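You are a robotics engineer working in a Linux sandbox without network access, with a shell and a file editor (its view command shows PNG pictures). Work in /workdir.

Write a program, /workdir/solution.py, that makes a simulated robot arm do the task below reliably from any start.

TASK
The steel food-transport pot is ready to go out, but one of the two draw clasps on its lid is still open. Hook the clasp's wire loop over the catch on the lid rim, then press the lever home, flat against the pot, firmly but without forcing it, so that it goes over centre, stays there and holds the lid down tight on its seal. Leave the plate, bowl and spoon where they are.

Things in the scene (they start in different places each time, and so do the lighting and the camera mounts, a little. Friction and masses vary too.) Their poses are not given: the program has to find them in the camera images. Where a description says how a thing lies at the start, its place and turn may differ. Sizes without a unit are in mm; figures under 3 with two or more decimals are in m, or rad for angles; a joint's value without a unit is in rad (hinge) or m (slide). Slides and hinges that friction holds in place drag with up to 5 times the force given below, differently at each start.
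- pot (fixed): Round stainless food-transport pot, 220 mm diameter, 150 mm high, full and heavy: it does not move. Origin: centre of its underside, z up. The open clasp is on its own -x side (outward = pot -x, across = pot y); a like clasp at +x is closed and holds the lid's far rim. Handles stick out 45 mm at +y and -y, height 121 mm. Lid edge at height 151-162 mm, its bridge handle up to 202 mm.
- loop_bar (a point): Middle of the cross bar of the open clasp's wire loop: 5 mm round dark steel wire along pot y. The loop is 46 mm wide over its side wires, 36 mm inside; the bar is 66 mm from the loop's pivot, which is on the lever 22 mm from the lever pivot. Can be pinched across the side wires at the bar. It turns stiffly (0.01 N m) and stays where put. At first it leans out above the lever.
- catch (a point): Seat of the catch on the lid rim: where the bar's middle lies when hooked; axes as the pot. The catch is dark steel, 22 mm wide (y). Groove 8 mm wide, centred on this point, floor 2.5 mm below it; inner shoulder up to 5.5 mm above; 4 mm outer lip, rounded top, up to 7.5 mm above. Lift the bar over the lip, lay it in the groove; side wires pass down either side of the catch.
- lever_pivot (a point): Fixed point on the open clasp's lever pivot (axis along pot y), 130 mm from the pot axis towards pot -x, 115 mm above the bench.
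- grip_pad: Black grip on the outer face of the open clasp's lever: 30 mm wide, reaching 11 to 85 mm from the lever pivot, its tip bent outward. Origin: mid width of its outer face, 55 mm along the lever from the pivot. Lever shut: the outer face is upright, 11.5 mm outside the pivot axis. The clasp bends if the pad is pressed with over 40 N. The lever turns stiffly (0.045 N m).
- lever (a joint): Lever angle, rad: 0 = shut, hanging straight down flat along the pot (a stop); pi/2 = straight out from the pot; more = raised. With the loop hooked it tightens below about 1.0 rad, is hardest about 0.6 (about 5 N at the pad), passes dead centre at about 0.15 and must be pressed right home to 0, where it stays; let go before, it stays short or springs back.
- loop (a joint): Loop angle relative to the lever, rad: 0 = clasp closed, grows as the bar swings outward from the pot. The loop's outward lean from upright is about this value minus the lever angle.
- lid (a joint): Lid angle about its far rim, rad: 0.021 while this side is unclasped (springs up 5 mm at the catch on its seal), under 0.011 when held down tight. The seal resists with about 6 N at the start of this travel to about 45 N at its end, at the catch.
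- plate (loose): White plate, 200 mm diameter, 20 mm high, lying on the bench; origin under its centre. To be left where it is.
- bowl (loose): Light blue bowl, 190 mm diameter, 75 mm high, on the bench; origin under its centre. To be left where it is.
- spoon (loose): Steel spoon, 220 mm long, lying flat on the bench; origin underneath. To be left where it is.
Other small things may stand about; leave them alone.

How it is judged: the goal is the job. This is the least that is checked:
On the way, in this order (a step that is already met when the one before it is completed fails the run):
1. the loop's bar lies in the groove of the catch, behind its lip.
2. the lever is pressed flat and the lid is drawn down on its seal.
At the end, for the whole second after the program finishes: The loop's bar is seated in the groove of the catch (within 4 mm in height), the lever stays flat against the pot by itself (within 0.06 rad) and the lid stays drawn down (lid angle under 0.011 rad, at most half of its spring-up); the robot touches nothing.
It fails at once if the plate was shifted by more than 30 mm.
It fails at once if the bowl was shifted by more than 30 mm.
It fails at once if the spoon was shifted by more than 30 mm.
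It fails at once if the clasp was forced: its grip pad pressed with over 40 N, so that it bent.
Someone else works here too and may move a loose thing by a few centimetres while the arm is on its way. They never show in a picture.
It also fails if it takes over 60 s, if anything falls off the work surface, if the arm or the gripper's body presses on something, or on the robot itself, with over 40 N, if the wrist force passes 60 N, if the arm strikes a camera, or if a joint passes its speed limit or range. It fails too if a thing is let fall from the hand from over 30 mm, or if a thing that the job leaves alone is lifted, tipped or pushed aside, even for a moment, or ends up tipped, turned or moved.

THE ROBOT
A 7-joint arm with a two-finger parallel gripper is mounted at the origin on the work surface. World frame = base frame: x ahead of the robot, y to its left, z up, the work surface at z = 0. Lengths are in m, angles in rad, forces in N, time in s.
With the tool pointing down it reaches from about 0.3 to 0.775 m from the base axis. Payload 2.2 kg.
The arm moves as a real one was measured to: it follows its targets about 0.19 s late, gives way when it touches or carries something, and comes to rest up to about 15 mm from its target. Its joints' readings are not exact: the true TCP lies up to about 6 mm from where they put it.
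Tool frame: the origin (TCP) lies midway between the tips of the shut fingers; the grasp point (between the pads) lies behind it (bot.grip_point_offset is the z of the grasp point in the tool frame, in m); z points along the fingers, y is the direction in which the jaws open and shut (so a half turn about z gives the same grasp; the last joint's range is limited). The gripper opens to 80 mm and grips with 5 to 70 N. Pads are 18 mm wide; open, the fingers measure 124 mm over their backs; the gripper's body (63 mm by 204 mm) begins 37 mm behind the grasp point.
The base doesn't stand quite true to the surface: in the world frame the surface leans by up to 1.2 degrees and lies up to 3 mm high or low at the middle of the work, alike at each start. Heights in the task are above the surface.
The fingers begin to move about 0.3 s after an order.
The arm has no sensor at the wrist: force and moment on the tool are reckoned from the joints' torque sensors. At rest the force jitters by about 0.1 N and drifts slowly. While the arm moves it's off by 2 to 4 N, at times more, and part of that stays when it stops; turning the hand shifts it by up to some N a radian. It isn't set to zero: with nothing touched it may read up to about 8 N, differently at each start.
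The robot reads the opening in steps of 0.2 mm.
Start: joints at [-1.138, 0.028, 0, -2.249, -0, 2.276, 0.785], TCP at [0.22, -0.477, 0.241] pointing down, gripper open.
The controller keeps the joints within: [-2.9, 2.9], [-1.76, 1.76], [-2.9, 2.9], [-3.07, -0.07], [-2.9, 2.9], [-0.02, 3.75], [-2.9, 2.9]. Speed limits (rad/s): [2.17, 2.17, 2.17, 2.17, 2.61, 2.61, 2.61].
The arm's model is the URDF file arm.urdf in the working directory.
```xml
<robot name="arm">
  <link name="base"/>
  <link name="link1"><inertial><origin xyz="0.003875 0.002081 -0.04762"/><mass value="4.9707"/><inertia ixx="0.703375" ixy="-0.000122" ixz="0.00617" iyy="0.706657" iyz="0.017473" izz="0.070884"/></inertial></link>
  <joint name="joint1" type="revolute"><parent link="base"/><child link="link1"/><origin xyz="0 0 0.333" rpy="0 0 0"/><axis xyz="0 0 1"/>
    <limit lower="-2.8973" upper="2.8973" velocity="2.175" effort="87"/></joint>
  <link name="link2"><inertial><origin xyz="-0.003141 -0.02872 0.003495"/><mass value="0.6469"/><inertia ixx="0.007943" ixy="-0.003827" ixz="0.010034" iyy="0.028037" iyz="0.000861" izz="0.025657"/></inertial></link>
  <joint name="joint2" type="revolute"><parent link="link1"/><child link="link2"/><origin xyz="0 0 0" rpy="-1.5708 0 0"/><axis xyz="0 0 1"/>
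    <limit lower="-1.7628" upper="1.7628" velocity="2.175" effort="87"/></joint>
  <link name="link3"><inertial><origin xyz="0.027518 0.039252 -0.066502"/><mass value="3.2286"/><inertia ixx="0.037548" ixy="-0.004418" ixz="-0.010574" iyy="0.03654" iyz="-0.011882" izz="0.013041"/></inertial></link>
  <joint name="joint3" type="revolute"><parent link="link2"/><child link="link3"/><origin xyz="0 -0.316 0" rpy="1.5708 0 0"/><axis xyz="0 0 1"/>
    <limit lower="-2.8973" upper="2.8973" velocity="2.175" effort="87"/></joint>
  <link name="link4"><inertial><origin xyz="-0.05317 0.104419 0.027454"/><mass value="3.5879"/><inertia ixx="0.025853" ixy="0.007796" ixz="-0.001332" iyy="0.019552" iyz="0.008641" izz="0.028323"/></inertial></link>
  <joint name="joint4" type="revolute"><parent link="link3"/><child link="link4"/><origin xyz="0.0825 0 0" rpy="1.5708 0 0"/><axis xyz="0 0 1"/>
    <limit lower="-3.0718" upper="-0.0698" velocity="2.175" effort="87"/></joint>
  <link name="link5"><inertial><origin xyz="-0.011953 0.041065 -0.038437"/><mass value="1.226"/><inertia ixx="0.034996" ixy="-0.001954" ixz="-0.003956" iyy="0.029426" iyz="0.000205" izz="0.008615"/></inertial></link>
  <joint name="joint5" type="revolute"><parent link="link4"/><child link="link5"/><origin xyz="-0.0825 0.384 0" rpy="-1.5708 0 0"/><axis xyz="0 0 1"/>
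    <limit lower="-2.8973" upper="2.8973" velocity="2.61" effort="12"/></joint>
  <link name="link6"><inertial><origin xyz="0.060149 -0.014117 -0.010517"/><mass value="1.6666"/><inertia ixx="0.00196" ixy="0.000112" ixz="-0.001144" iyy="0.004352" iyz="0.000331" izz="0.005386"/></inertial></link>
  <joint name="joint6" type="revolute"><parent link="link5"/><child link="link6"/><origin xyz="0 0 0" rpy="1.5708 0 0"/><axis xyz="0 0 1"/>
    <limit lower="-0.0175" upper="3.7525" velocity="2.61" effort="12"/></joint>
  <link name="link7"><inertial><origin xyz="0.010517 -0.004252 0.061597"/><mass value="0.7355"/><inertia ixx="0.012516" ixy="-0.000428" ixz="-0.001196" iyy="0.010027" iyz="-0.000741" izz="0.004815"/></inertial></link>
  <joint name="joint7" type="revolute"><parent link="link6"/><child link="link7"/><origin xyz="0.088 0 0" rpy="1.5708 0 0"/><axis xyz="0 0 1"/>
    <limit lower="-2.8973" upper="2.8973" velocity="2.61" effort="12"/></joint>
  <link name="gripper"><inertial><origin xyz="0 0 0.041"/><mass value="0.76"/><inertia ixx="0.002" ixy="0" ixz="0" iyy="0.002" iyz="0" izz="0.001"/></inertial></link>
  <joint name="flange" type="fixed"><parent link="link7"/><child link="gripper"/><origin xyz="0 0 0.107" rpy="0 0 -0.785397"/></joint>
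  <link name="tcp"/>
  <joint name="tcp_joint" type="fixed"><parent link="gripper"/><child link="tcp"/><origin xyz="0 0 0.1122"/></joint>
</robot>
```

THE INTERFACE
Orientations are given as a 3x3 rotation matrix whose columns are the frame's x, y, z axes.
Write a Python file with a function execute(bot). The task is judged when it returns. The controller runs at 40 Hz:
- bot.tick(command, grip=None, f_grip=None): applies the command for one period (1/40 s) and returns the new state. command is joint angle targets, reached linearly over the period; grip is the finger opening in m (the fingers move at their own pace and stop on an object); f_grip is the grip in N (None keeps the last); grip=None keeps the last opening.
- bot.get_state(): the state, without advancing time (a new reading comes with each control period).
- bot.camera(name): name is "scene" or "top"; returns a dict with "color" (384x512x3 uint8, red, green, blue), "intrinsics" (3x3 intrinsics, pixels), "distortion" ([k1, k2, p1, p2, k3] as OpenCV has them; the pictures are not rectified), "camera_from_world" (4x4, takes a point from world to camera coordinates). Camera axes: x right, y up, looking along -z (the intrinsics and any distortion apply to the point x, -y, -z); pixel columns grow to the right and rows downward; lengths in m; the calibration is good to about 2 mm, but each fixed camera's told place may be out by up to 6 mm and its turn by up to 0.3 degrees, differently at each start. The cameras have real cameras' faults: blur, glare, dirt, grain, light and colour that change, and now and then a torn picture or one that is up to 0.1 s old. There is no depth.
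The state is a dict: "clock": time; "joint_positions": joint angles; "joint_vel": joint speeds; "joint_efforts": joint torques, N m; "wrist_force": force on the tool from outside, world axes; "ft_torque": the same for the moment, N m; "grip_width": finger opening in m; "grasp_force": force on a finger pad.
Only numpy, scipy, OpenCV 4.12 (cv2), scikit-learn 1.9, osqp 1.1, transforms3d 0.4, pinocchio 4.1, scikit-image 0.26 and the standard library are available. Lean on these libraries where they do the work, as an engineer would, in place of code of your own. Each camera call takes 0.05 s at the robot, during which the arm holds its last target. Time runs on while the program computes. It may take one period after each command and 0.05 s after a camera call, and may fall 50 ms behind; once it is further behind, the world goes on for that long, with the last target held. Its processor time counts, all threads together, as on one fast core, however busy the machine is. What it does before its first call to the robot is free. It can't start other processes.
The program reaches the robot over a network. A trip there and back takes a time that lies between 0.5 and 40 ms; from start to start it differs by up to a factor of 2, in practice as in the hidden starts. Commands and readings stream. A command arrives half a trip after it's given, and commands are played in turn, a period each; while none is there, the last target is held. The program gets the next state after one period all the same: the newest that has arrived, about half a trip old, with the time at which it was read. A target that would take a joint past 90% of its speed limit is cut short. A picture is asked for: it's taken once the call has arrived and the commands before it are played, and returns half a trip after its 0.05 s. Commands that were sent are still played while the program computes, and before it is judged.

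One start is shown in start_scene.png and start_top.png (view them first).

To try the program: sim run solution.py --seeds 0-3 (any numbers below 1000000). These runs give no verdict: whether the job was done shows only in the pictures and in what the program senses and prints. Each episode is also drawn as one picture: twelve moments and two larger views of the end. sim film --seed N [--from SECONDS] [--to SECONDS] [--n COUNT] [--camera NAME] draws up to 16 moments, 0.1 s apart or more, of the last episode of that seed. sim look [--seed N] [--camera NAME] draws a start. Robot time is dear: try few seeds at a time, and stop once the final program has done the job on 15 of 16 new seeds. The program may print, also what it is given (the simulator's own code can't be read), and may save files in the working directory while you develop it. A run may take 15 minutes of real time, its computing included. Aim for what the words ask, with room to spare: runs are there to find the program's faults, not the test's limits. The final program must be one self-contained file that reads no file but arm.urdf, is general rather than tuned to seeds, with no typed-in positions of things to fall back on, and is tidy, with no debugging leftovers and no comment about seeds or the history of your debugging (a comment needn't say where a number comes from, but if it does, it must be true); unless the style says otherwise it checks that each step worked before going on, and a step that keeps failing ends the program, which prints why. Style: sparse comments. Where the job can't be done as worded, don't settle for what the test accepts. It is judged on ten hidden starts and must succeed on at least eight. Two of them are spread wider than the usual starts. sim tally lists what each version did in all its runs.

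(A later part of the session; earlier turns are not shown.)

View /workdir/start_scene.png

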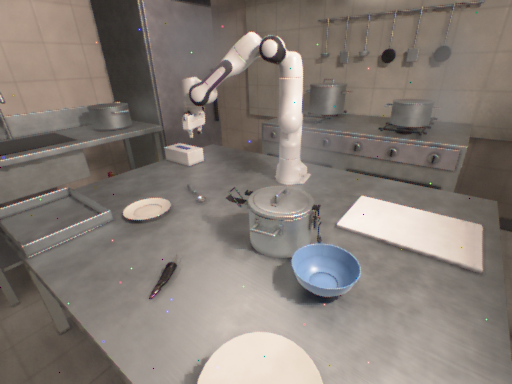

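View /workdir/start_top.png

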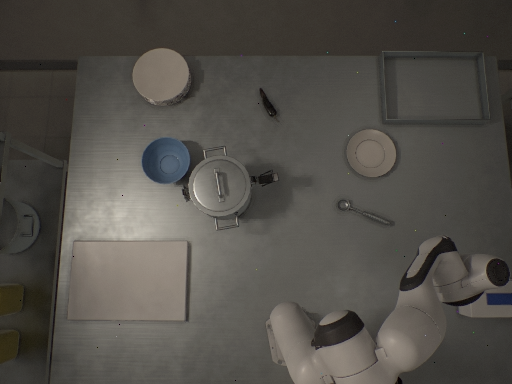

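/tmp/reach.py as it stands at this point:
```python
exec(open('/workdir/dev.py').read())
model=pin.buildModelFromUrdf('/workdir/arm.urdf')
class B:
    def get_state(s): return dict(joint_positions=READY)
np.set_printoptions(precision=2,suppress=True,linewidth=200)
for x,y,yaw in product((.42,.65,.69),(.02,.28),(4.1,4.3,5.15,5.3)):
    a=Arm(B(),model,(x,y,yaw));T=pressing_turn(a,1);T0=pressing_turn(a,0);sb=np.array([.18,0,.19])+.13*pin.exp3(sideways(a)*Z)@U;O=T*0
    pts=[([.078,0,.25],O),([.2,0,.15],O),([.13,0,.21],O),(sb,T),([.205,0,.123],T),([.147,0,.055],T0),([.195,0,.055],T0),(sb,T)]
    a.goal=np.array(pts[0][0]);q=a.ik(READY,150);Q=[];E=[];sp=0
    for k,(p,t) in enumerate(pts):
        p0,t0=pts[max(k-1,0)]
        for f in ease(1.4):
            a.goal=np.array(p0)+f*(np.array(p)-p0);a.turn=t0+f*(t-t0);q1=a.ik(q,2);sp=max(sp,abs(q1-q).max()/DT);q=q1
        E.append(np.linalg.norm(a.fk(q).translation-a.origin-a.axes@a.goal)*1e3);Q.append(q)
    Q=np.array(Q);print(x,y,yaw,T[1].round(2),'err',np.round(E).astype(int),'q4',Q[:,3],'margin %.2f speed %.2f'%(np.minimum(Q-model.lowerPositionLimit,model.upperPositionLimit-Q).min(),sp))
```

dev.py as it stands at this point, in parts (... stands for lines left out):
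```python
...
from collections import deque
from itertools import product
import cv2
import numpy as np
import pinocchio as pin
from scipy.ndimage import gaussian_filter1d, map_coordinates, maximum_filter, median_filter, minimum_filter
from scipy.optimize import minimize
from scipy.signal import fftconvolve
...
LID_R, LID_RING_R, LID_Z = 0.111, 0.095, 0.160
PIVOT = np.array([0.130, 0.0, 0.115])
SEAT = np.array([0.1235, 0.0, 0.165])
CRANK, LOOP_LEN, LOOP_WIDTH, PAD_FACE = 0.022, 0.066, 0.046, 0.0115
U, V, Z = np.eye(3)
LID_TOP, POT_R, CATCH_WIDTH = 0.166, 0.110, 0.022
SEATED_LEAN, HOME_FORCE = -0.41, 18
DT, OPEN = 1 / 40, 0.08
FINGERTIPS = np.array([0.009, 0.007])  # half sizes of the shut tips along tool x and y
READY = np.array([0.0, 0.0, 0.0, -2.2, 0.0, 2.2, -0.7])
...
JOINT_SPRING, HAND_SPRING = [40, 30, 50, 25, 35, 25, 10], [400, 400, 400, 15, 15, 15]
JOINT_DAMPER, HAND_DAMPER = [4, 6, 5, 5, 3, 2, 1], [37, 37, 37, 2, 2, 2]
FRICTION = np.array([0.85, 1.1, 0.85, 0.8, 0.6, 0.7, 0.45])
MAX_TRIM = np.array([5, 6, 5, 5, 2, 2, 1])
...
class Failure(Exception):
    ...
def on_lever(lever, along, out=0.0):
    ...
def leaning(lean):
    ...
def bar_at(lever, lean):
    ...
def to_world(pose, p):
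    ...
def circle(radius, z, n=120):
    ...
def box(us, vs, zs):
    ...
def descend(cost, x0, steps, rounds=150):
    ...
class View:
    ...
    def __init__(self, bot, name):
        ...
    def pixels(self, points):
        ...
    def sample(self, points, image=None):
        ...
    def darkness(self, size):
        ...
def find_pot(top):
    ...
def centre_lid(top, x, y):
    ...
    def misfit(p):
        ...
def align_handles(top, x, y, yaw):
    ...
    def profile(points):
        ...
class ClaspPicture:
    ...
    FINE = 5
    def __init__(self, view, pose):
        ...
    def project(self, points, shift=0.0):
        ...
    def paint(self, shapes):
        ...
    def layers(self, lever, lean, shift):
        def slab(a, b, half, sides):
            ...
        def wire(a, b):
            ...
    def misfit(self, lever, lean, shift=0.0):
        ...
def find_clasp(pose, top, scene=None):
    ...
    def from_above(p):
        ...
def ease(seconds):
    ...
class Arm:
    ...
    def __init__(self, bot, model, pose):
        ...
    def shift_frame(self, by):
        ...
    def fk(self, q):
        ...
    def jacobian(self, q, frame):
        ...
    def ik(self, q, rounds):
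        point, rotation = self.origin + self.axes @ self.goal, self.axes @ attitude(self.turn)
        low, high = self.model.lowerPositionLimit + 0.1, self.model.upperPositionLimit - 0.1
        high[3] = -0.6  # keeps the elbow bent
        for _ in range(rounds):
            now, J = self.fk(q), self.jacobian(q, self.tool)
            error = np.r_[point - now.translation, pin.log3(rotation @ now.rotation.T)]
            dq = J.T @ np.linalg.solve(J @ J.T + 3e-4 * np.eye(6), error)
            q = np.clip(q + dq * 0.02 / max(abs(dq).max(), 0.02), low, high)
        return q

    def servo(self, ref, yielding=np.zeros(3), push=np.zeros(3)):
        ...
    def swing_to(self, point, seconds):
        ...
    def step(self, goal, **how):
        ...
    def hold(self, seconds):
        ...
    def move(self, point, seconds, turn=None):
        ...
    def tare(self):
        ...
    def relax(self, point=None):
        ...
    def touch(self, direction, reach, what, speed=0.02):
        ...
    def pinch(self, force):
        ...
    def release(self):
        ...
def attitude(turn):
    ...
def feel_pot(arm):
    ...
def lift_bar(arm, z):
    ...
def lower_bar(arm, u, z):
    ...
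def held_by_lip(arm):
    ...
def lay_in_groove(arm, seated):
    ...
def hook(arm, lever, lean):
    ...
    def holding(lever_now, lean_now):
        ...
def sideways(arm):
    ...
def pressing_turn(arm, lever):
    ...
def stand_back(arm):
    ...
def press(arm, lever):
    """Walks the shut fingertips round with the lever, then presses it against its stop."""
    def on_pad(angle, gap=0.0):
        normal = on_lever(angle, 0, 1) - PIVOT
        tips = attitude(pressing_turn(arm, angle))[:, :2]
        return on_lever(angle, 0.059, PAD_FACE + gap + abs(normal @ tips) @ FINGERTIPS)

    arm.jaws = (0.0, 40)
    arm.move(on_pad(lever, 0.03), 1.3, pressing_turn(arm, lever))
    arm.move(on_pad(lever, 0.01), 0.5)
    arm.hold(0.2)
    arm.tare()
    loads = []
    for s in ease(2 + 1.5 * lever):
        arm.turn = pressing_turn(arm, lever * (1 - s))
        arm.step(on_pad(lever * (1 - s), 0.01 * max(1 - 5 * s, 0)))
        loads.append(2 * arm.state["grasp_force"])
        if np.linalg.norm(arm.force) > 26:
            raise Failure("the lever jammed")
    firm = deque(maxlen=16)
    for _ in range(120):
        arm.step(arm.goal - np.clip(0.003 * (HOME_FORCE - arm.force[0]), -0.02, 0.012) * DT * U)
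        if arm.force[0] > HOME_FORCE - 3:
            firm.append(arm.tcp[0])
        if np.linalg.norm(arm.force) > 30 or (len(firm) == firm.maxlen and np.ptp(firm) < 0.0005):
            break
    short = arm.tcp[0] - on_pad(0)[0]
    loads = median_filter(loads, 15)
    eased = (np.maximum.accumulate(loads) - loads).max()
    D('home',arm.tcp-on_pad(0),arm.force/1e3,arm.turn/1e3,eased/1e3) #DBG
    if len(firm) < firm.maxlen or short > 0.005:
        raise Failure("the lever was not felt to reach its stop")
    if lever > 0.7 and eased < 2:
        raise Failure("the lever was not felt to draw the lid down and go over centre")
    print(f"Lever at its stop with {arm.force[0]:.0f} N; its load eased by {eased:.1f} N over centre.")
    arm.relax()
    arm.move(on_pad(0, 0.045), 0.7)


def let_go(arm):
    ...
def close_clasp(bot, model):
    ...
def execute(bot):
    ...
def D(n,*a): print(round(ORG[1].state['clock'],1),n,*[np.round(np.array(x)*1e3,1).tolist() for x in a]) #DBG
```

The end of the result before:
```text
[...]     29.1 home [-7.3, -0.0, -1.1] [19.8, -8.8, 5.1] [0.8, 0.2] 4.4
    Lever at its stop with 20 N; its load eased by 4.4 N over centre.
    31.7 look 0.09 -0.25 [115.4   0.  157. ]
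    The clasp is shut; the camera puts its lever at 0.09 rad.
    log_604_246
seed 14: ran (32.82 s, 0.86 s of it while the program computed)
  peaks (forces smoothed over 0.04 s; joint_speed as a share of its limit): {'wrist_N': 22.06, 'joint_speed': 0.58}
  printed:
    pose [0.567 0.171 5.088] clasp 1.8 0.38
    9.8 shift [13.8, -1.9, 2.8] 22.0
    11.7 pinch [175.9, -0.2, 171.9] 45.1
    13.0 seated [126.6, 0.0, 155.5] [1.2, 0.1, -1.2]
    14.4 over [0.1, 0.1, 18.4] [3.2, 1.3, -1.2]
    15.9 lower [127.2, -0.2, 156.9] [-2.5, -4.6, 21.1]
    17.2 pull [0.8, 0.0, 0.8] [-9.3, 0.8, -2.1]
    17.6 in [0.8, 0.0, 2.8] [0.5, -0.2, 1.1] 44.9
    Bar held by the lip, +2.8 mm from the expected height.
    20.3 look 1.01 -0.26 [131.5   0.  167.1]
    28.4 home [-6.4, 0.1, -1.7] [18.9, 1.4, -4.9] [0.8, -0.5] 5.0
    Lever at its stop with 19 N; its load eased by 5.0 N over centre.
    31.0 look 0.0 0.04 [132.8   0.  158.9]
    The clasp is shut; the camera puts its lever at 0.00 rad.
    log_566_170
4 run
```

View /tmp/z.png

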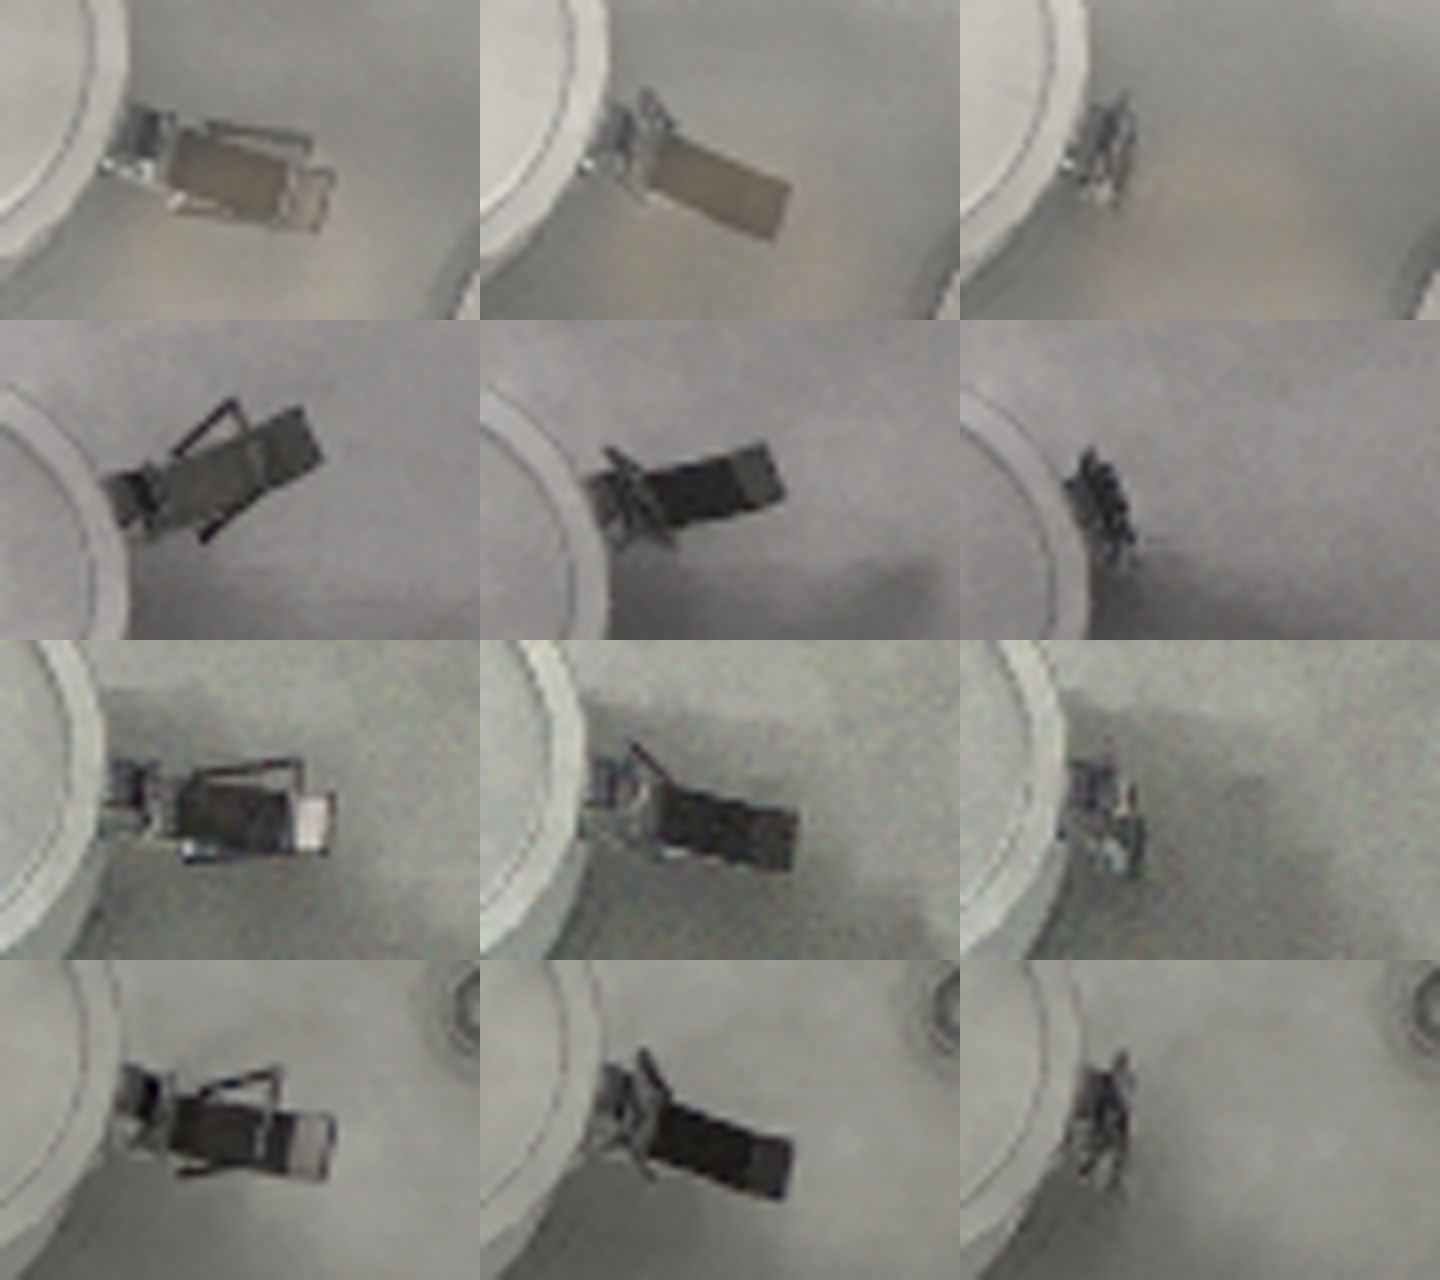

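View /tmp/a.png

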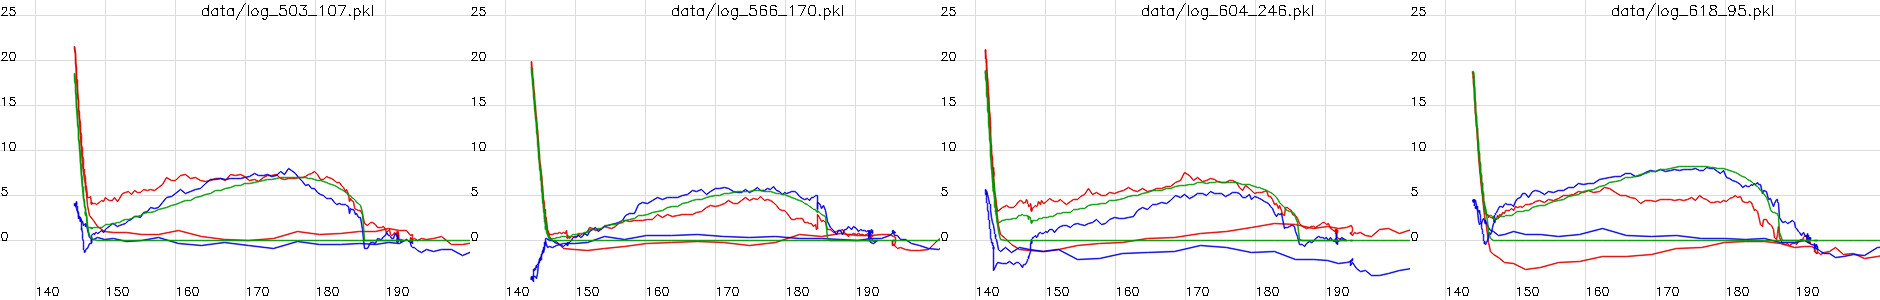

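```bash
cd /workdir; python - <<'E'
v=open('dev.py').read()
a=v.index('        for _ in range(rounds):\n            now, J');b=v.index('    def servo')
v=v[:a]+'''        weight = np.repeat([1, 0.1], 3)  # out of reach, the attitude gives way before the position
        for _ in range(rounds):
            now, J = self.fk(q), weight[:, None] * self.jacobian(q, self.tool)
            error = weight * np.r_[point - now.translation, pin.log3(rotation @ now.rotation.T)]
            for _ in range(2):
                dq = J.T @ np.linalg.solve(J @ J.T + 2e-4 * np.eye(6), error)
                J[:, ((q <= low) & (dq < 0)) | ((q >= high) & (dq > 0))] = 0
            q = np.clip(q + dq * 0.02 / max(abs(dq).max(), 0.02), low, high)
        return q

'''+v[b:]
v=v.replace("on_pad(0, 0.045)","on_pad(0, 0.035)")
open('dev.py','w').write(v)
E
python /tmp/reach.py | cut -c1-150; grep -v '#DBG' dev.py > solution.py; cat solution.py; python -m pyflakes solution.py 2>&1 | head -3; awk 'length>120' solution.py
```

```text
0.42 0.02 4.1 0.22 err [0 0 0 0 0 0 0 0] q4 [-2.7  -2.92 -2.81 -2.63 -2.8  -2.65 -2.63 -2.63] margin 0.16 speed 1.58
0.42 0.02 4.3 -0.0 err [0 0 0 0 0 0 0 0] q4 [-2.66 -2.79 -2.74 -2.53 -2.67 -2.57 -2.53 -2.53] margin 0.28 speed 1.38
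0.42 0.02 5.15 -0.6 err [0 0 0 0 0 0 0 0] q4 [-2.47 -2.29 -2.41 -2.07 -2.13 -2.17 -2.03 -2.07] margin 0.60 speed 0.80
0.42 0.02 5.3 -0.6 err [0 0 0 0 0 0 0 0] q4 [-2.44 -2.22 -2.36 -1.96 -2.01 -2.06 -1.89 -1.96] margin 0.63 speed 0.73
0.42 0.28 4.1 0.4 err [0 0 0 0 0 0 0 0] q4 [-2.54 -2.95 -2.72 -2.85 -2.97 -2.75 -2.84 -2.83] margin 0.10 speed 1.60
0.42 0.28 4.3 0.4 err [0 0 0 0 0 0 0 0] q4 [-2.51 -2.87 -2.68 -2.68 -2.84 -2.64 -2.7  -2.68] margin 0.21 speed 1.60
0.42 0.28 5.15 -0.26 err [0 0 0 0 0 0 0 0] q4 [-2.33 -2.35 -2.36 -2.16 -2.25 -2.23 -2.16 -2.16] margin 0.72 speed 0.91
0.42 0.28 5.3 -0.4 err [0 0 0 0 0 0 0 0] q4 [-2.29 -2.24 -2.29 -2.08 -2.16 -2.17 -2.07 -2.08] margin 0.78 speed 0.83
0.65 0.02 4.1 0.31 err [0 0 0 0 0 0 0 0] q4 [-1.93 -2.2  -2.07 -1.99 -2.13 -2.   -2.02 -2.  ] margin 0.87 speed 1.60
0.65 0.02 4.3 0.1 err [0 0 0 0 0 0 0 0] q4 [-1.87 -2.06 -1.97 -1.87 -1.99 -1.9  -1.89 -1.87] margin 1.02 speed 1.28
0.65 0.02 5.15 -0.6 err [0 0 0 0 0 0 0 0] q4 [-1.58 -1.25 -1.47 -1.05 -1.09 -1.26 -0.96 -1.05] margin 0.57 speed 0.63
0.65 0.02 5.3 -0.6 err [0 0 0 1 0 0 3 0] q4 [-1.53 -1.06 -1.38 -0.6  -0.6  -0.96 -0.6  -0.6 ] margin 0.31 speed 1.32
0.65 0.28 4.1 0.4 err [0 0 0 0 0 0 0 0] q4 [-1.78 -2.23 -1.99 -2.17 -2.3  -2.11 -2.2  -2.17] margin 0.77 speed 1.60
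0.65 0.28 4.3 0.4 err [0 0 0 0 0 0 0 0] q4 [-1.73 -2.11 -1.92 -1.97 -2.12 -1.96 -2.02 -1.97] margin 0.95 speed 1.60
0.65 0.28 5.15 -0.36 err [0 0 0 0 0 0 0 0] q4 [-1.41 -1.33 -1.4  -1.2  -1.29 -1.35 -1.2  -1.2 ] margin 0.67 speed 0.64
0.65 0.28 5.3 -0.5 err [0 0 0 0 0 0 0 0] q4 [-1.34 -1.11 -1.28 -1.   -1.07 -1.22 -0.98 -1.  ] margin 0.55 speed 0.61
0.69 0.02 4.1 0.32 err [0 0 0 0 0 0 0 0] q4 [-1.76 -2.06 -1.91 -1.86 -2.   -1.86 -1.89 -1.86] margin 1.02 speed 1.60
0.69 0.02 4.3 0.11 err [0 0 0 0 0 0 0 0] q4 [-1.7  -1.9  -1.8  -1.72 -1.84 -1.75 -1.74 -1.72] margin 1.00 speed 1.19
0.69 0.02 5.15 -0.6 err [0 0 0 1 0 0 2 1] q4 [-1.35 -0.88 -1.21 -0.6  -0.6  -0.96 -0.6  -0.6 ] margin 0.30 speed 1.20
0.69 0.02 5.3 -0.6 err [ 0  2  0  6  7  3 10  6] q4 [-1.28 -0.6  -1.08 -0.6  -0.6  -0.6  -0.6  -0.6 ] margin 0.28 speed 1.60
0.69 0.28 4.1 0.4 err [0 0 0 0 0 0 0 0] q4 [-1.6  -2.08 -1.83 -2.03 -2.17 -1.98 -2.08 -2.04] margin 0.90 speed 1.60
0.69 0.28 4.3 0.4 err [0 0 0 0 0 0 0 0] q4 [-1.55 -1.96 -1.75 -1.82 -1.97 -1.81 -1.88 -1.82] margin 0.98 speed 1.60
0.69 0.28 5.15 -0.37 err [0 0 0 0 0 0 0 0] q4 [-1.15 -1.   -1.12 -0.83 -0.96 -1.07 -0.83 -0.83] margin 0.47 speed 0.57
0.69 0.28 5.3 -0.52 err [0 1 0 2 1 0 3 2] q4 [-1.04 -0.6  -0.94 -0.6  -0.6  -0.87 -0.6  -0.6 ] margin 0.27 speed 1.17
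"""Hooks the pot's open draw clasp over its catch and presses the lever home."""
from collections import deque
from itertools import product

import cv2
import numpy as np
import pinocchio as pin
from scipy.ndimage import gaussian_filter1d, map_coordinates, maximum_filter, median_filter, minimum_filter
from scipy.optimize import minimize
from scipy.signal import fftconvolve

# Pot frame: u from the pot's axis out through the open clasp, v across, z up.
LID_R, LID_RING_R, LID_Z = 0.111, 0.095, 0.160
PIVOT = np.array([0.130, 0.0, 0.115])
SEAT = np.array([0.1235, 0.0, 0.165])
CRANK, LOOP_LEN, LOOP_WIDTH, PAD_FACE = 0.022, 0.066, 0.046, 0.0115
U, V, Z = np.eye(3)
LID_TOP, POT_R, CATCH_WIDTH = 0.166, 0.110, 0.022
SEATED_LEAN, HOME_FORCE = -0.41, 18

DT, OPEN = 1 / 40, 0.08
FINGERTIPS = np.array([0.009, 0.007])  # half sizes of the shut tips along tool x and y
READY = np.array([0.0, 0.0, 0.0, -2.2, 0.0, 2.2, -0.7])
# Springs, dampers and joint friction that reproduce how the arm follows its targets.
JOINT_SPRING, HAND_SPRING = [40, 30, 50, 25, 35, 25, 10], [400, 400, 400, 15, 15, 15]
JOINT_DAMPER, HAND_DAMPER = [4, 6, 5, 5, 3, 2, 1], [37, 37, 37, 2, 2, 2]
FRICTION = np.array([0.85, 1.1, 0.85, 0.8, 0.6, 0.7, 0.45])
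MAX_TRIM = np.array([5, 6, 5, 5, 2, 2, 1])


class Failure(Exception):
    pass


def on_lever(lever, along, out=0.0):
    s, c = np.sin(lever), np.cos(lever)
    return PIVOT + along * np.array([s, 0, -c]) + out * np.array([c, 0, s])


def leaning(lean):
    return np.array([np.sin(lean), 0, np.cos(lean)])


def bar_at(lever, lean):
    return on_lever(lever, CRANK) + LOOP_LEN * leaning(lean)


def to_world(pose, p):
    x, y, yaw = pose
    c, s = np.cos(yaw), np.sin(yaw)
    u, v, z = np.moveaxis(np.asarray(p, float), -1, 0)
    return np.stack(np.broadcast_arrays(x + c * u - s * v, y + s * u + c * v, z), -1)


def circle(radius, z, n=120):
    a = np.linspace(0, 2 * np.pi, n, endpoint=False)
    return np.stack([radius * np.cos(a), radius * np.sin(a), np.full(n, z)], -1)


def box(us, vs, zs):
    return np.array([(u, v, z) for u in us for v in vs for z in zs])


def descend(cost, x0, steps, rounds=150):
    x0, steps = np.asarray(x0, float), np.asarray(steps, float)
    n = len(x0)
    fit = minimize(lambda d: cost(x0 + d * steps), np.zeros(n), method="Nelder-Mead",
                   options=dict(initial_simplex=np.vstack([np.zeros(n), np.eye(n)]),
                                xatol=0.03, fatol=1, maxfev=rounds))
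    return x0 + fit.x * steps, fit.fun


class View:
    """The median of several pictures from one camera."""

    def __init__(self, bot, name):
        shots = [bot.camera(name) for _ in range(5)]
        self.cal = shots[0]
        grey = [cv2.cvtColor(s["color"], cv2.COLOR_RGB2GRAY) for s in shots]
        self.log = np.log(np.median(grey, 0).astype(np.float32) + 5)
        self.smooth = cv2.GaussianBlur(self.log, (0, 0), 0.5)

    def pixels(self, points):
        T, K = self.cal["camera_from_world"], self.cal["intrinsics"]
        k1, k2, p1, p2, k3 = self.cal["distortion"]
        p = points @ T[:3, :3].T + T[:3, 3]
        x, y = -p[..., 0] / p[..., 2], p[..., 1] / p[..., 2]
        r = x * x + y * y
        f = 1 + r * (k1 + r * (k2 + r * k3))
        xd = x * f + 2 * p1 * x * y + p2 * (r + 2 * x * x)
        yd = y * f + 2 * p2 * x * y + p1 * (r + 2 * y * y)
        return np.stack([K[0, 0] * xd + K[0, 2], K[1, 1] * yd + K[1, 2]], -1)

    def sample(self, points, image=None):
        px = self.pixels(points)
        image = self.smooth if image is None else image
        return map_coordinates(image, [px[..., 1], px[..., 0]], order=1, mode="nearest")

    def darkness(self, size):
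        kernel = cv2.getStructuringElement(cv2.MORPH_ELLIPSE, (size, size))
        return cv2.morphologyEx(self.smooth, cv2.MORPH_BLACKHAT, kernel)


def find_pot(top):
    """Pose (x, y, yaw) of the lid's two rings with a dark clasp at either side."""
    step = 0.003
    xs, ys = np.meshgrid(np.arange(0.2, 0.9, step), np.arange(-0.6, 0.6, step))
    plan = top.sample(np.dstack([xs, ys, np.full_like(xs, LID_Z)]), top.log)
    grad = cv2.Sobel(plan, -1, 1, 0) + 1j * cv2.Sobel(plan, -1, 0, 1)
    k = np.arange(-42, 43) * step
    offset = k[None] + 1j * k[:, None]
    r = abs(offset) + 1e-9
    kernel = np.exp(-((r - LID_R) / 0.003) ** 2) + np.exp(-((r - LID_RING_R) / 0.004) ** 2)
    rings = fftconvolve(grad ** 2 / (abs(grad) ** 2 + 0.01),
                        kernel * np.conj(offset / r) ** 2, "same").real / kernel.sum()
    peaks = np.flatnonzero(rings == maximum_filter(rings, 7))
    peaks = peaks[np.argsort(-rings.flat[peaks])[:20]]

    dark = top.darkness(15)
    across = np.linspace(-0.009, 0.009, 4)
    parts = np.array([box(np.linspace(a, b, 5), across, [z]) for a, b, z in
                      [(0.117, 0.130, 0.162), (-0.135, -0.117, 0.150), (0.145, 0.190, 0.130)]])
    yaws = np.radians(np.arange(0, 360, 2.0))
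    found = []
    for i in peaks:
        x, y = xs.flat[i], ys.flat[i]
        seen = top.sample(to_world((x, y, yaws[:, None, None]), parts), dark)
        clasps = np.cbrt(seen.mean(2).prod(1))
        found.append((rings.flat[i] * clasps.max(), x, y, yaws[clasps.argmax()]))
    score, *pose = max(found)
    if score < 0.12:
        raise Failure("the pot was not found in the top picture")
    x, y = centre_lid(top, *pose[:2])
    return np.array([x, y, align_handles(top, x, y, pose[2])])


def centre_lid(top, x, y):
    """The centre that puts edges on the lid's rim and both sides of its ring, and none on the band between."""
    radii = [LID_RING_R - 0.003, LID_RING_R + 0.003, LID_R - 0.007, LID_R]
    rings = np.array([[circle(r + d, LID_Z) for r in radii] for d in (-0.002, 0.002)])

    def misfit(p):
        inside, outside = top.sample(to_world((*p, 0), rings))
        return -np.tanh(abs(outside - inside) / 0.08).mean(1) @ [1, 0.7, -1.5, 1]

    near = np.linspace(-0.008, 0.008, 9)
    return descend(misfit, min(product(x + near, y + near), key=misfit), [0.001, 0.001])[0]


def align_handles(top, x, y, yaw):
    """The yaw that centres the side handles' four legs, light or dark, and the open clasp's catch."""
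    yaws = yaw + np.radians(np.arange(-7, 7, 0.1))

    def profile(points):
        return top.sample(to_world((x, y, yaws[:, None, None]), points)).mean(2)

    across = np.linspace(-0.007, 0.007, 15)
    score = 0
    for u, side in product((-0.039, 0.039), (-1, 1)):
        leg = profile([box([u + d], side * np.linspace(0.127, 0.146, 8), [0.121]) for d in across])
        edges = abs(leg[:, 2:] - leg[:, :-2]) @ np.exp(-(across[1:-1] / 0.006) ** 2)
        score = score + edges / (edges.max() + 0.1)
    catch = profile([box(np.linspace(0.117, 0.13, 5), [v], [0.164]) for v in (-0.014, -0.008, 0.008, 0.014)])
    contrast = catch @ [1, -1, -1, 1]
    score = score + contrast / (np.ptp(contrast) + 0.1)
    return yaws[gaussian_filter1d(score, 4, mode="nearest").argmax()]


class ClaspPicture:
    """Compares one view with drawings of the open clasp."""
    FINE = 5

    def __init__(self, view, pose):
        self.view, self.pose = view, pose
        span = view.pixels(to_world(pose, box([0.11, 0.225], [-0.03, 0.03], [0.06, 0.2])))
        self.corner = np.floor(span.min(0)).astype(int) - 3
        self.size = np.ceil(span.max(0)).astype(int) + 3 - self.corner
        centre = tuple(self.corner + (self.size - 1) / 2)
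        log, thin, wide = (cv2.getRectSubPix(a, tuple(self.size), centre)
                           for a in (view.log, view.darkness(5), view.darkness(19)))
        lid = self.paint([self.project(circle(LID_R + 0.002, LID_Z, 32))])
        self.outside = lid < 0.05
        bench = np.median((log + wide)[self.outside])
        shade = np.maximum(np.minimum(log + wide, bench) - log, 0)
        seen = 1 - np.exp(-np.maximum(shade, 0.8 * thin))
        self.seen = seen[self.outside] / max(np.sort(seen[self.outside])[-25], 0.05)

    def project(self, points, shift=0.0):
        return self.view.pixels(to_world(self.pose, points)) + shift - self.corner

    def paint(self, shapes):
        canvas = np.zeros(self.size[::-1] * self.FINE, np.uint8)
        for px in shapes:
            fine = np.int32(((px + 0.5) * self.FINE - 0.5) * 16)
            cv2.fillConvexPoly(canvas, cv2.convexHull(fine), 255, shift=4)
        small = cv2.resize(canvas, tuple(self.size), interpolation=cv2.INTER_AREA)
        return cv2.GaussianBlur(small.astype(np.float32) / 255, (3, 3), 0.5)

    def layers(self, lever, lean, shift):
        def slab(a, b, half, sides):
            return [p + s * half * V + d for p in (a, b) for s in (-1, 1) for d in sides]

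        def wire(a, b):
            return [p + d for p in (a, b) for d in 0.002 * np.array([U, V, Z, -U, -V, -Z])]

        under = on_lever(lever, 0, -0.004) - PIVOT
        root, bend = on_lever(lever, 0.011, PAD_FACE), on_lever(lever, 0.069, PAD_FACE)
        tip = on_lever(lever, 0.085, PAD_FACE + 0.007)
        hinge, bar, side = on_lever(lever, CRANK), bar_at(lever, lean), 0.0205 * V
        shapes = [slab(root, bend, 0.0146, [0, under]), slab(bend, tip, 0.0146, [0, under]),
                  box([0.113, 0.131], [-0.0106, 0.0106], [0.158, 0.169]),
                  slab(PIVOT - 0.018 * U, on_lever(lever, 0.011), 0.0146, [0.005 * Z, -0.005 * Z]),
                  wire(hinge + side, bar + side), wire(hinge - side, bar - side),
                  wire(bar - side, bar + side), wire(hinge - side, hinge + side)]
        px = self.project(np.vstack(shapes), shift)
        px = np.split(px, np.cumsum([len(s) for s in shapes])[:-1])
        pad, tip, catch, mount, wires, bar = (
            self.paint(s)[self.outside] for s in (px[:1], px[1:2], px[2:3], px[3:4], px[4:], px[6:7]))
        body = np.minimum(pad + tip, 1)
        free = np.maximum(1 - body - catch, 0)
        return np.stack([pad, body - pad, catch * (1 - body), mount * free, wires * free,
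                         bar * body, np.ones_like(pad)], 1)

    def misfit(self, lever, lean, shift=0.0):
        """Squared residual, with each part's darkness free to differ a little from the usual."""
        A = self.layers(lever, lean, shift)
        usual = np.array([0.85, 0.6, 0.8, 0.4, 0.8, -0.1, 0.05])
        hold = np.array([10, 3, 5, 2, 20, 5, 0])
        rest = self.seen - A @ usual
        gain = np.linalg.solve(A.T @ A + np.diag(hold), A.T @ rest)
        return rest @ rest - gain @ A.T @ rest


def find_clasp(pose, top, scene=None):
    """The lever's angle and the loop's lean."""
    above = ClaspPicture(top, pose)

    def from_above(p):
        impossible = max(-p[0], 0) + max(0.115 - bar_at(*p[:2])[0], 0) / LOOP_LEN
        return above.misfit(p[0], p[1], p[2:4]) + p[2:4] @ p[2:4] + 500 * impossible

    grid = np.moveaxis(np.mgrid[0:2.4:0.15, -0.55:1.4:0.1, :1, :1], 0, -1).squeeze()
    costs = np.apply_along_axis(from_above, 2, grid)
    dips = costs == minimum_filter(costs, 3)
    guesses = grid[dips][np.argsort(costs[dips])[:3]]
    fit, _ = min((descend(from_above, g, [0.1, 0.06, 0.4, 0.4]) for g in guesses), key=lambda f: f[1])
    if scene:
        aside = ClaspPicture(scene, pose)
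        shift = min(product(range(-5, 6), repeat=2), key=lambda s: aside.misfit(*fit[:2], s))
        fit, _ = descend(lambda p: from_above(p) + 0.3 * aside.misfit(p[0], p[1], p[4:]),
                         [*fit, *shift], [0.06, 0.04, 0.2, 0.2, 0.5, 0.5], 200)
    return fit[:2]


def ease(seconds):
    t = np.linspace(0, 1, round(seconds / DT) + 1)[1:]
    return t ** 3 * (10 - 15 * t + 6 * t * t)


class Arm:
    """Servoes the TCP in the pot frame. The hand's `turn` is (tilt inward from straight down, swing about z)."""

    def __init__(self, bot, model, pose):
        self.bot, self.model, self.data = bot, model, model.createData()
        self.tool, self.flange = model.getFrameId("tcp"), model.getFrameId("gripper")
        self.origin, self.axes = to_world(pose, np.zeros(3)), pin.exp3(pose[2] * Z)
        self.state = bot.get_state()
        self.command = self.ref = np.array(self.state["joint_positions"])
        self.speed, self.trim, self.free_trim = np.zeros((3, 7))
        self.bias, self.turn, self.jaws = np.zeros(3), np.zeros(2), (OPEN, 20)
        self.refs, self.tcps, self.forces = deque(maxlen=5), deque(maxlen=3), deque(maxlen=14)

    def shift_frame(self, by):
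        self.origin = self.origin + self.axes @ by
        self.goal, self.tcp = self.goal - by, self.tcp - by

    def fk(self, q):
        pin.framesForwardKinematics(self.model, self.data, q)
        return self.data.oMf[self.tool].copy()

    def jacobian(self, q, frame):
        return pin.computeFrameJacobian(self.model, self.data, q, frame, pin.LOCAL_WORLD_ALIGNED)

    def ik(self, q, rounds):
        point, rotation = self.origin + self.axes @ self.goal, self.axes @ attitude(self.turn)
        low, high = self.model.lowerPositionLimit + 0.1, self.model.upperPositionLimit - 0.1
        high[3] = -0.6  # keeps the elbow bent
        weight = np.repeat([1, 0.1], 3)  # out of reach, the attitude gives way before the position
        for _ in range(rounds):
            now, J = self.fk(q), weight[:, None] * self.jacobian(q, self.tool)
            error = weight * np.r_[point - now.translation, pin.log3(rotation @ now.rotation.T)]
            for _ in range(2):
                dq = J.T @ np.linalg.solve(J @ J.T + 2e-4 * np.eye(6), error)
                J[:, ((q <= low) & (dq < 0)) | ((q >= high) & (dq > 0))] = 0
            q = np.clip(q + dq * 0.02 / max(abs(dq).max(), 0.02), low, high)
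        return q

    def servo(self, ref, yielding=np.zeros(3), push=np.zeros(3)):
        """One period of joint tracking: model feed-forward plus PID, with no feedback along `yielding`."""
        speed = (ref - self.ref) / DT
        accel = (speed - self.speed) / DT
        self.ref, self.speed = ref, speed
        self.refs.append((ref, speed))
        q = np.asarray(self.state["joint_positions"])
        J, tool = self.jacobian(q, self.flange), self.jacobian(q, self.tool)
        spring = np.diag(JOINT_SPRING) + J.T @ np.diag(HAND_SPRING) @ J
        damper = np.diag(JOINT_DAMPER) + J.T @ np.diag(HAND_DAMPER) @ J
        mass = pin.crba(self.model, self.data, q) + 0.1 * np.eye(7)
        free = self.axes @ yielding
        keep = np.eye(7) - np.outer(np.linalg.pinv(tool)[:, :3] @ free, free @ tool[:3])
        error = keep @ (self.refs[0][0] - q)
        lag = keep @ (self.refs[0][1] - self.state["joint_vel"])
        self.trim = np.clip(self.trim + 1.8 * DT * spring @ error, -MAX_TRIM, MAX_TRIM)
        speed, accel = keep @ speed, keep @ accel
        torque = (mass @ (accel + 5 * lag) + damper @ speed + 0.6 * spring @ error + self.trim
                  + 0.75 * FRICTION * np.tanh((speed + 1.5 * error) / 0.003) + tool[:3].T @ self.axes @ push)
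        change = ref + np.linalg.solve(spring, torque) - self.command
        self.command = self.command + change * 1.6 * DT / max(abs(change).max(), 1.6 * DT)
        self.state = self.bot.tick(self.command, grip=self.jaws[0], f_grip=self.jaws[1])
        self.tcp = self.axes.T @ (self.fk(np.asarray(self.state["joint_positions"])).translation - self.origin)
        self.tcps.append(self.tcp)
        self.forces.append(self.axes.T @ self.state["wrist_force"])
        self.force = self.forces[-1] - self.bias

    def swing_to(self, point, seconds):
        self.goal = np.array(point)
        start, end = self.ref, self.ik(READY, 150)
        for s in ease(seconds):
            self.servo(start + s * (end - start))

    def step(self, goal, **how):
        self.goal = np.array(goal)
        self.servo(self.ik(self.ref, 2), **how)

    def hold(self, seconds):
        for _ in range(round(seconds / DT)):
            self.step(self.goal)

    def move(self, point, seconds, turn=None):
        start, turned = self.goal, self.turn
        for s in ease(seconds):
            if turn is not None:
                self.turn = turned + s * (np.asarray(turn) - turned)
            self.step(start + s * (np.asarray(point) - start))
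            if np.linalg.norm(self.force) > 32:
                raise Failure("the hand ran into something")

    def tare(self):
        self.bias, self.free_trim = np.mean(list(self.forces)[-5:], 0), self.trim

    def relax(self, point=None):
        """Takes the load off whatever the hand is pressing on."""
        start, end, trim = self.goal, self.tcp if point is None else point, self.trim
        for s in ease(0.4):
            self.trim = trim + s * (self.free_trim - trim)
            self.step(start + s * (end - start))

    def touch(self, direction, reach, what, speed=0.02):
        """Advances until something stops the fingers; returns where."""
        for i in range(round(reach / speed / DT)):
            self.step(self.goal + direction * speed * DT * min(1, (i + 1) / 4))
            rise = (np.mean(list(self.forces)[:8], 0) - self.forces[-1]) @ direction
            felt = rise > 3.5 or self.state["grasp_force"] > 1.2
            if i > 8 and felt and (self.tcps[-1] - self.tcps[0]) @ direction < 0.8 * speed * DT:
                return self.tcp
        raise Failure(f"{what} was not felt where the pictures put it")

    def pinch(self, force):
        """Shuts the fingers, letting the hand centre itself on what they meet; returns their opening."""
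        self.jaws = (0.0, force)
        widths = []
        while len(widths) < 22 or (np.ptp(widths[-6:]) > 0.0003 and len(widths) < 100):
            self.step([self.goal[0], self.tcp[1], self.goal[2]], yielding=V)
            widths.append(self.state["grip_width"])
        return widths[-1]

    def release(self):
        self.jaws = (OPEN, 20)
        for _ in range(60):
            if self.state["grip_width"] > 0.065:
                return
            self.step(self.goal)


def attitude(turn):
    return pin.exp3(turn[1] * Z) @ pin.exp3((np.pi + turn[0]) * V)


def feel_pot(arm):
    """Corrects the pot frame by touching the lid's top, its edge and the sides of the catch."""
    arm.move([0.078, 0, LID_TOP + 0.02], 0.9)
    arm.tare()
    arm.shift_frame((arm.touch(-Z, 0.04, "the lid's top")[2] - LID_TOP) * Z)
    arm.move([0.082, 0, LID_TOP + 0.014], 0.45)
    arm.move([0.141, 0, LID_TOP + 0.012], 0.65)
    arm.move([0.139, 0, LID_TOP - 0.01], 0.5)
    edge = arm.touch(-U, 0.055, "the lid's edge")
    arm.move([edge[0] + 0.014, 0, LID_TOP - 0.007], 0.45)
    width = arm.pinch(15)
    across = arm.tcp[1]
    arm.release()
    if abs(width - CATCH_WIDTH) > 0.004:
        raise Failure("the catch was not between the fingers")
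    nearer_finger = OPEN / 2 - abs(edge[1] - across)
    expected = np.sqrt(POT_R ** 2 - nearer_finger ** 2) + FINGERTIPS[0]
    arm.shift_frame(np.array([edge[0] - expected, across, 0]))


def lift_bar(arm, z):
    height = arm.tcp[2]
    if height > z - 0.0015:
        return
    while arm.tcp[2] < z - 0.0015:
        height += 0.025 * DT
        arm.step([arm.goal[0], 0, height])
        if arm.force[2] < -25 or height > z + 0.025:
            raise Failure("the bar could not be lifted above the lip")
    arm.relax()


def lower_bar(arm, u, z):
    """Lowers the bar to a height; returns whether something stopped it first."""
    height = arm.tcp[2]
    while arm.tcp[2] > z and height > z - 0.02 and arm.force[2] < 21:
        height -= 0.022 * DT
        # The stiff lever resists along the slanting loop, which would shove the hand inward.
        arm.step([u, 0, height], push=np.clip(0.3 * arm.force[2], 0, 5) * U)
    stopped = arm.tcp[2] > z
    arm.relax()
    return stopped


def held_by_lip(arm):
    """Whether the bar resists a light pull before it has swung out further than the groove allows."""
    start = arm.tcp
    for _ in range(60):
        arm.step(arm.goal + 0.014 * DT * leaning(SEATED_LEAN + np.pi / 2))
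        held = arm.force[0] < -9
        if held or arm.tcp[0] - start[0] > 0.0047:
            break
    arm.relax(arm.tcp - 0.0015 * U if held else None)
    return held


def lay_in_groove(arm, seated):
    """Lowers the bar, and edges it outward off the shoulder until it sinks and the lip holds it."""
    u = arm.goal[0]
    for _ in range(3):
        stopped = lower_bar(arm, u, seated[2] - 0.003)
        if held_by_lip(arm):
            if arm.tcp[2] > seated[2] + 0.004:
                lower_bar(arm, arm.tcp[0] - 0.001, seated[2] - 0.003)
            return arm.tcp[2] < seated[2] + 0.008
        if not stopped or arm.tcp[0] > seated[0] + 0.009:
            break
        u = arm.tcp[0] - 0.001
    return False


def hook(arm, lever, lean):
    """Pinches the loop at its bar, swings it over the lip and lays it in the groove."""
    def holding(lever_now, lean_now):
        # The loop turns in the pads about a point a little below the bar.
        return bar_at(lever_now, lean_now) - 0.004 * (leaning(lean_now) - leaning(lean)) - 0.0095 * Z

    arm.jaws = (OPEN, 20)
    if arm.turn.any():
        arm.move(holding(lever, lean) + 0.045 * Z, 1.5, turn=(0, 0))
    arm.move(holding(lever, lean), 0.9)
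    arm.hold(0.15)
    arm.tare()
    if abs(arm.pinch(20) - LOOP_WIDTH) > 0.004:
        raise Failure("the loop was not between the fingers")
    raised, upright = max(lever, 1.9), -0.08
    for s in ease(1.2 + 0.8 * (raised - lever)):
        arm.step(holding(lever + s * (raised - lever), lean + s * (upright - lean)))
    arm.hold(0.1)
    lift_bar(arm, holding(1.87, upright)[2])
    over = holding(raised, SEATED_LEAN)
    seated = over + SEAT - bar_at(raised, SEATED_LEAN)
    for inward in (0.001, 0.006):
        lift_bar(arm, over[2] + 0.002)
        start, end = arm.goal, np.array([seated[0] - inward, 0, over[2] + 0.001])
        for s in ease(0.9):
            arm.step(start + s * (end - start) + 0.004 * s * (1 - s) * Z)
        arm.jaws = (0.0, 30)
        arm.hold(0.1)
        arm.relax(np.array([end[0], 0, arm.tcp[2]]))
        if lay_in_groove(arm, seated):
            print(f"Bar held by the lip, {1000 * (arm.tcp[2] - seated[2]):+.1f} mm from the expected height.")
            arm.release()
            return
    raise Failure("the bar would not drop into the groove")


def sideways(arm):
    """The heading, in the pot frame, that leads away from the clasp without stretching the arm."""
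    x, y, _ = arm.origin + arm.axes @ PIVOT
    u, v, _ = arm.axes.T @ np.array([y, -x, 0])
    return np.arctan2(v, u) - 0.15


def pressing_turn(arm, lever):
    """Tilted so that the hand's body clears the clasp, and swung so that the wrist stays in easy reach."""
    return np.array([0.8 - 0.25 * min(lever, 1), np.clip(sideways(arm), -0.6, 0.4)])


def stand_back(arm):
    """Takes the hand out of the top camera's view of the clasp."""
    if not arm.turn.any():
        arm.move([arm.goal[0] + 0.005, 0, 0.21], 0.6)
    arm.move(np.array([0.18, 0, 0.19]) + 0.13 * pin.exp3(sideways(arm) * Z) @ U, 1.5, pressing_turn(arm, 1))


def press(arm, lever):
    """Walks the shut fingertips round with the lever, then presses it against its stop."""
    def on_pad(angle, gap=0.0):
        normal = on_lever(angle, 0, 1) - PIVOT
        tips = attitude(pressing_turn(arm, angle))[:, :2]
        return on_lever(angle, 0.059, PAD_FACE + gap + abs(normal @ tips) @ FINGERTIPS)

    arm.jaws = (0.0, 40)
    arm.move(on_pad(lever, 0.03), 1.3, pressing_turn(arm, lever))
    arm.move(on_pad(lever, 0.01), 0.5)
    arm.hold(0.2)
    arm.tare()
    loads = []
    for s in ease(2 + 1.5 * lever):
        arm.turn = pressing_turn(arm, lever * (1 - s))
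        arm.step(on_pad(lever * (1 - s), 0.01 * max(1 - 5 * s, 0)))
        loads.append(2 * arm.state["grasp_force"])
        if np.linalg.norm(arm.force) > 26:
            raise Failure("the lever jammed")
    firm = deque(maxlen=16)
    for _ in range(120):
        arm.step(arm.goal - np.clip(0.003 * (HOME_FORCE - arm.force[0]), -0.02, 0.012) * DT * U)
        if arm.force[0] > HOME_FORCE - 3:
            firm.append(arm.tcp[0])
        if np.linalg.norm(arm.force) > 30 or (len(firm) == firm.maxlen and np.ptp(firm) < 0.0005):
            break
    short = arm.tcp[0] - on_pad(0)[0]
    loads = median_filter(loads, 15)
    eased = (np.maximum.accumulate(loads) - loads).max()
    if len(firm) < firm.maxlen or short > 0.005:
        raise Failure("the lever was not felt to reach its stop")
    if lever > 0.7 and eased < 2:
        raise Failure("the lever was not felt to draw the lid down and go over centre")
    print(f"Lever at its stop with {arm.force[0]:.0f} N; its load eased by {eased:.1f} N over centre.")
    arm.relax()
    arm.move(on_pad(0, 0.035), 0.7)


def let_go(arm):
    arm.relax()
    if arm.turn.any():
        arm.move(arm.goal + 0.04 * U + 0.01 * Z, 0.7)
    else:
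        arm.release()
        arm.move([arm.goal[0], 0, 0.22], 0.7)


def close_clasp(bot, model):
    top = View(bot, "top")
    pose = find_pot(top)
    lever, lean = find_clasp(pose, top, View(bot, "scene"))
    arm = Arm(bot, model, pose)
    arm.swing_to([0.078, 0, 0.25], 2.2)

    for last_try in (False, True):
        try:
            feel_pot(arm)
            break
        except Failure:
            let_go(arm)
            if last_try:
                raise

    hooked, trouble = False, None
    for _ in range(6):
        if arm.state["clock"] > (47 if hooked else 35):
            break
        home = False
        try:
            if hooked:
                press(arm, lever)
                home = True
            else:
                hook(arm, lever, lean)
                hooked = True
        except Failure as why:
            trouble = why
            print(f"Setback: {why}.")
            let_go(arm)
        stand_back(arm)
        lever, lean = find_clasp(pose, View(bot, "top"))
        if hooked and (bar_at(lever, lean)[0] > SEAT[0] + 0.022 or lever > 1.5):
            hooked, trouble = False, "the loop was seen standing off the catch"
        elif home and lever > 0.2:
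            trouble = "the lever was seen standing off the pot"
        elif home:
            print(f"The clasp is shut; the camera puts its lever at {lever:.2f} rad.")
            return
    raise Failure(f"out of time or tries; last, {trouble or 'the work went too slowly'}")


def execute(bot):
    model = pin.buildModelFromUrdf("arm.urdf")
    try:
        close_clasp(bot, model)
    except Failure as why:
        print(f"Stopped: {why}.")
```

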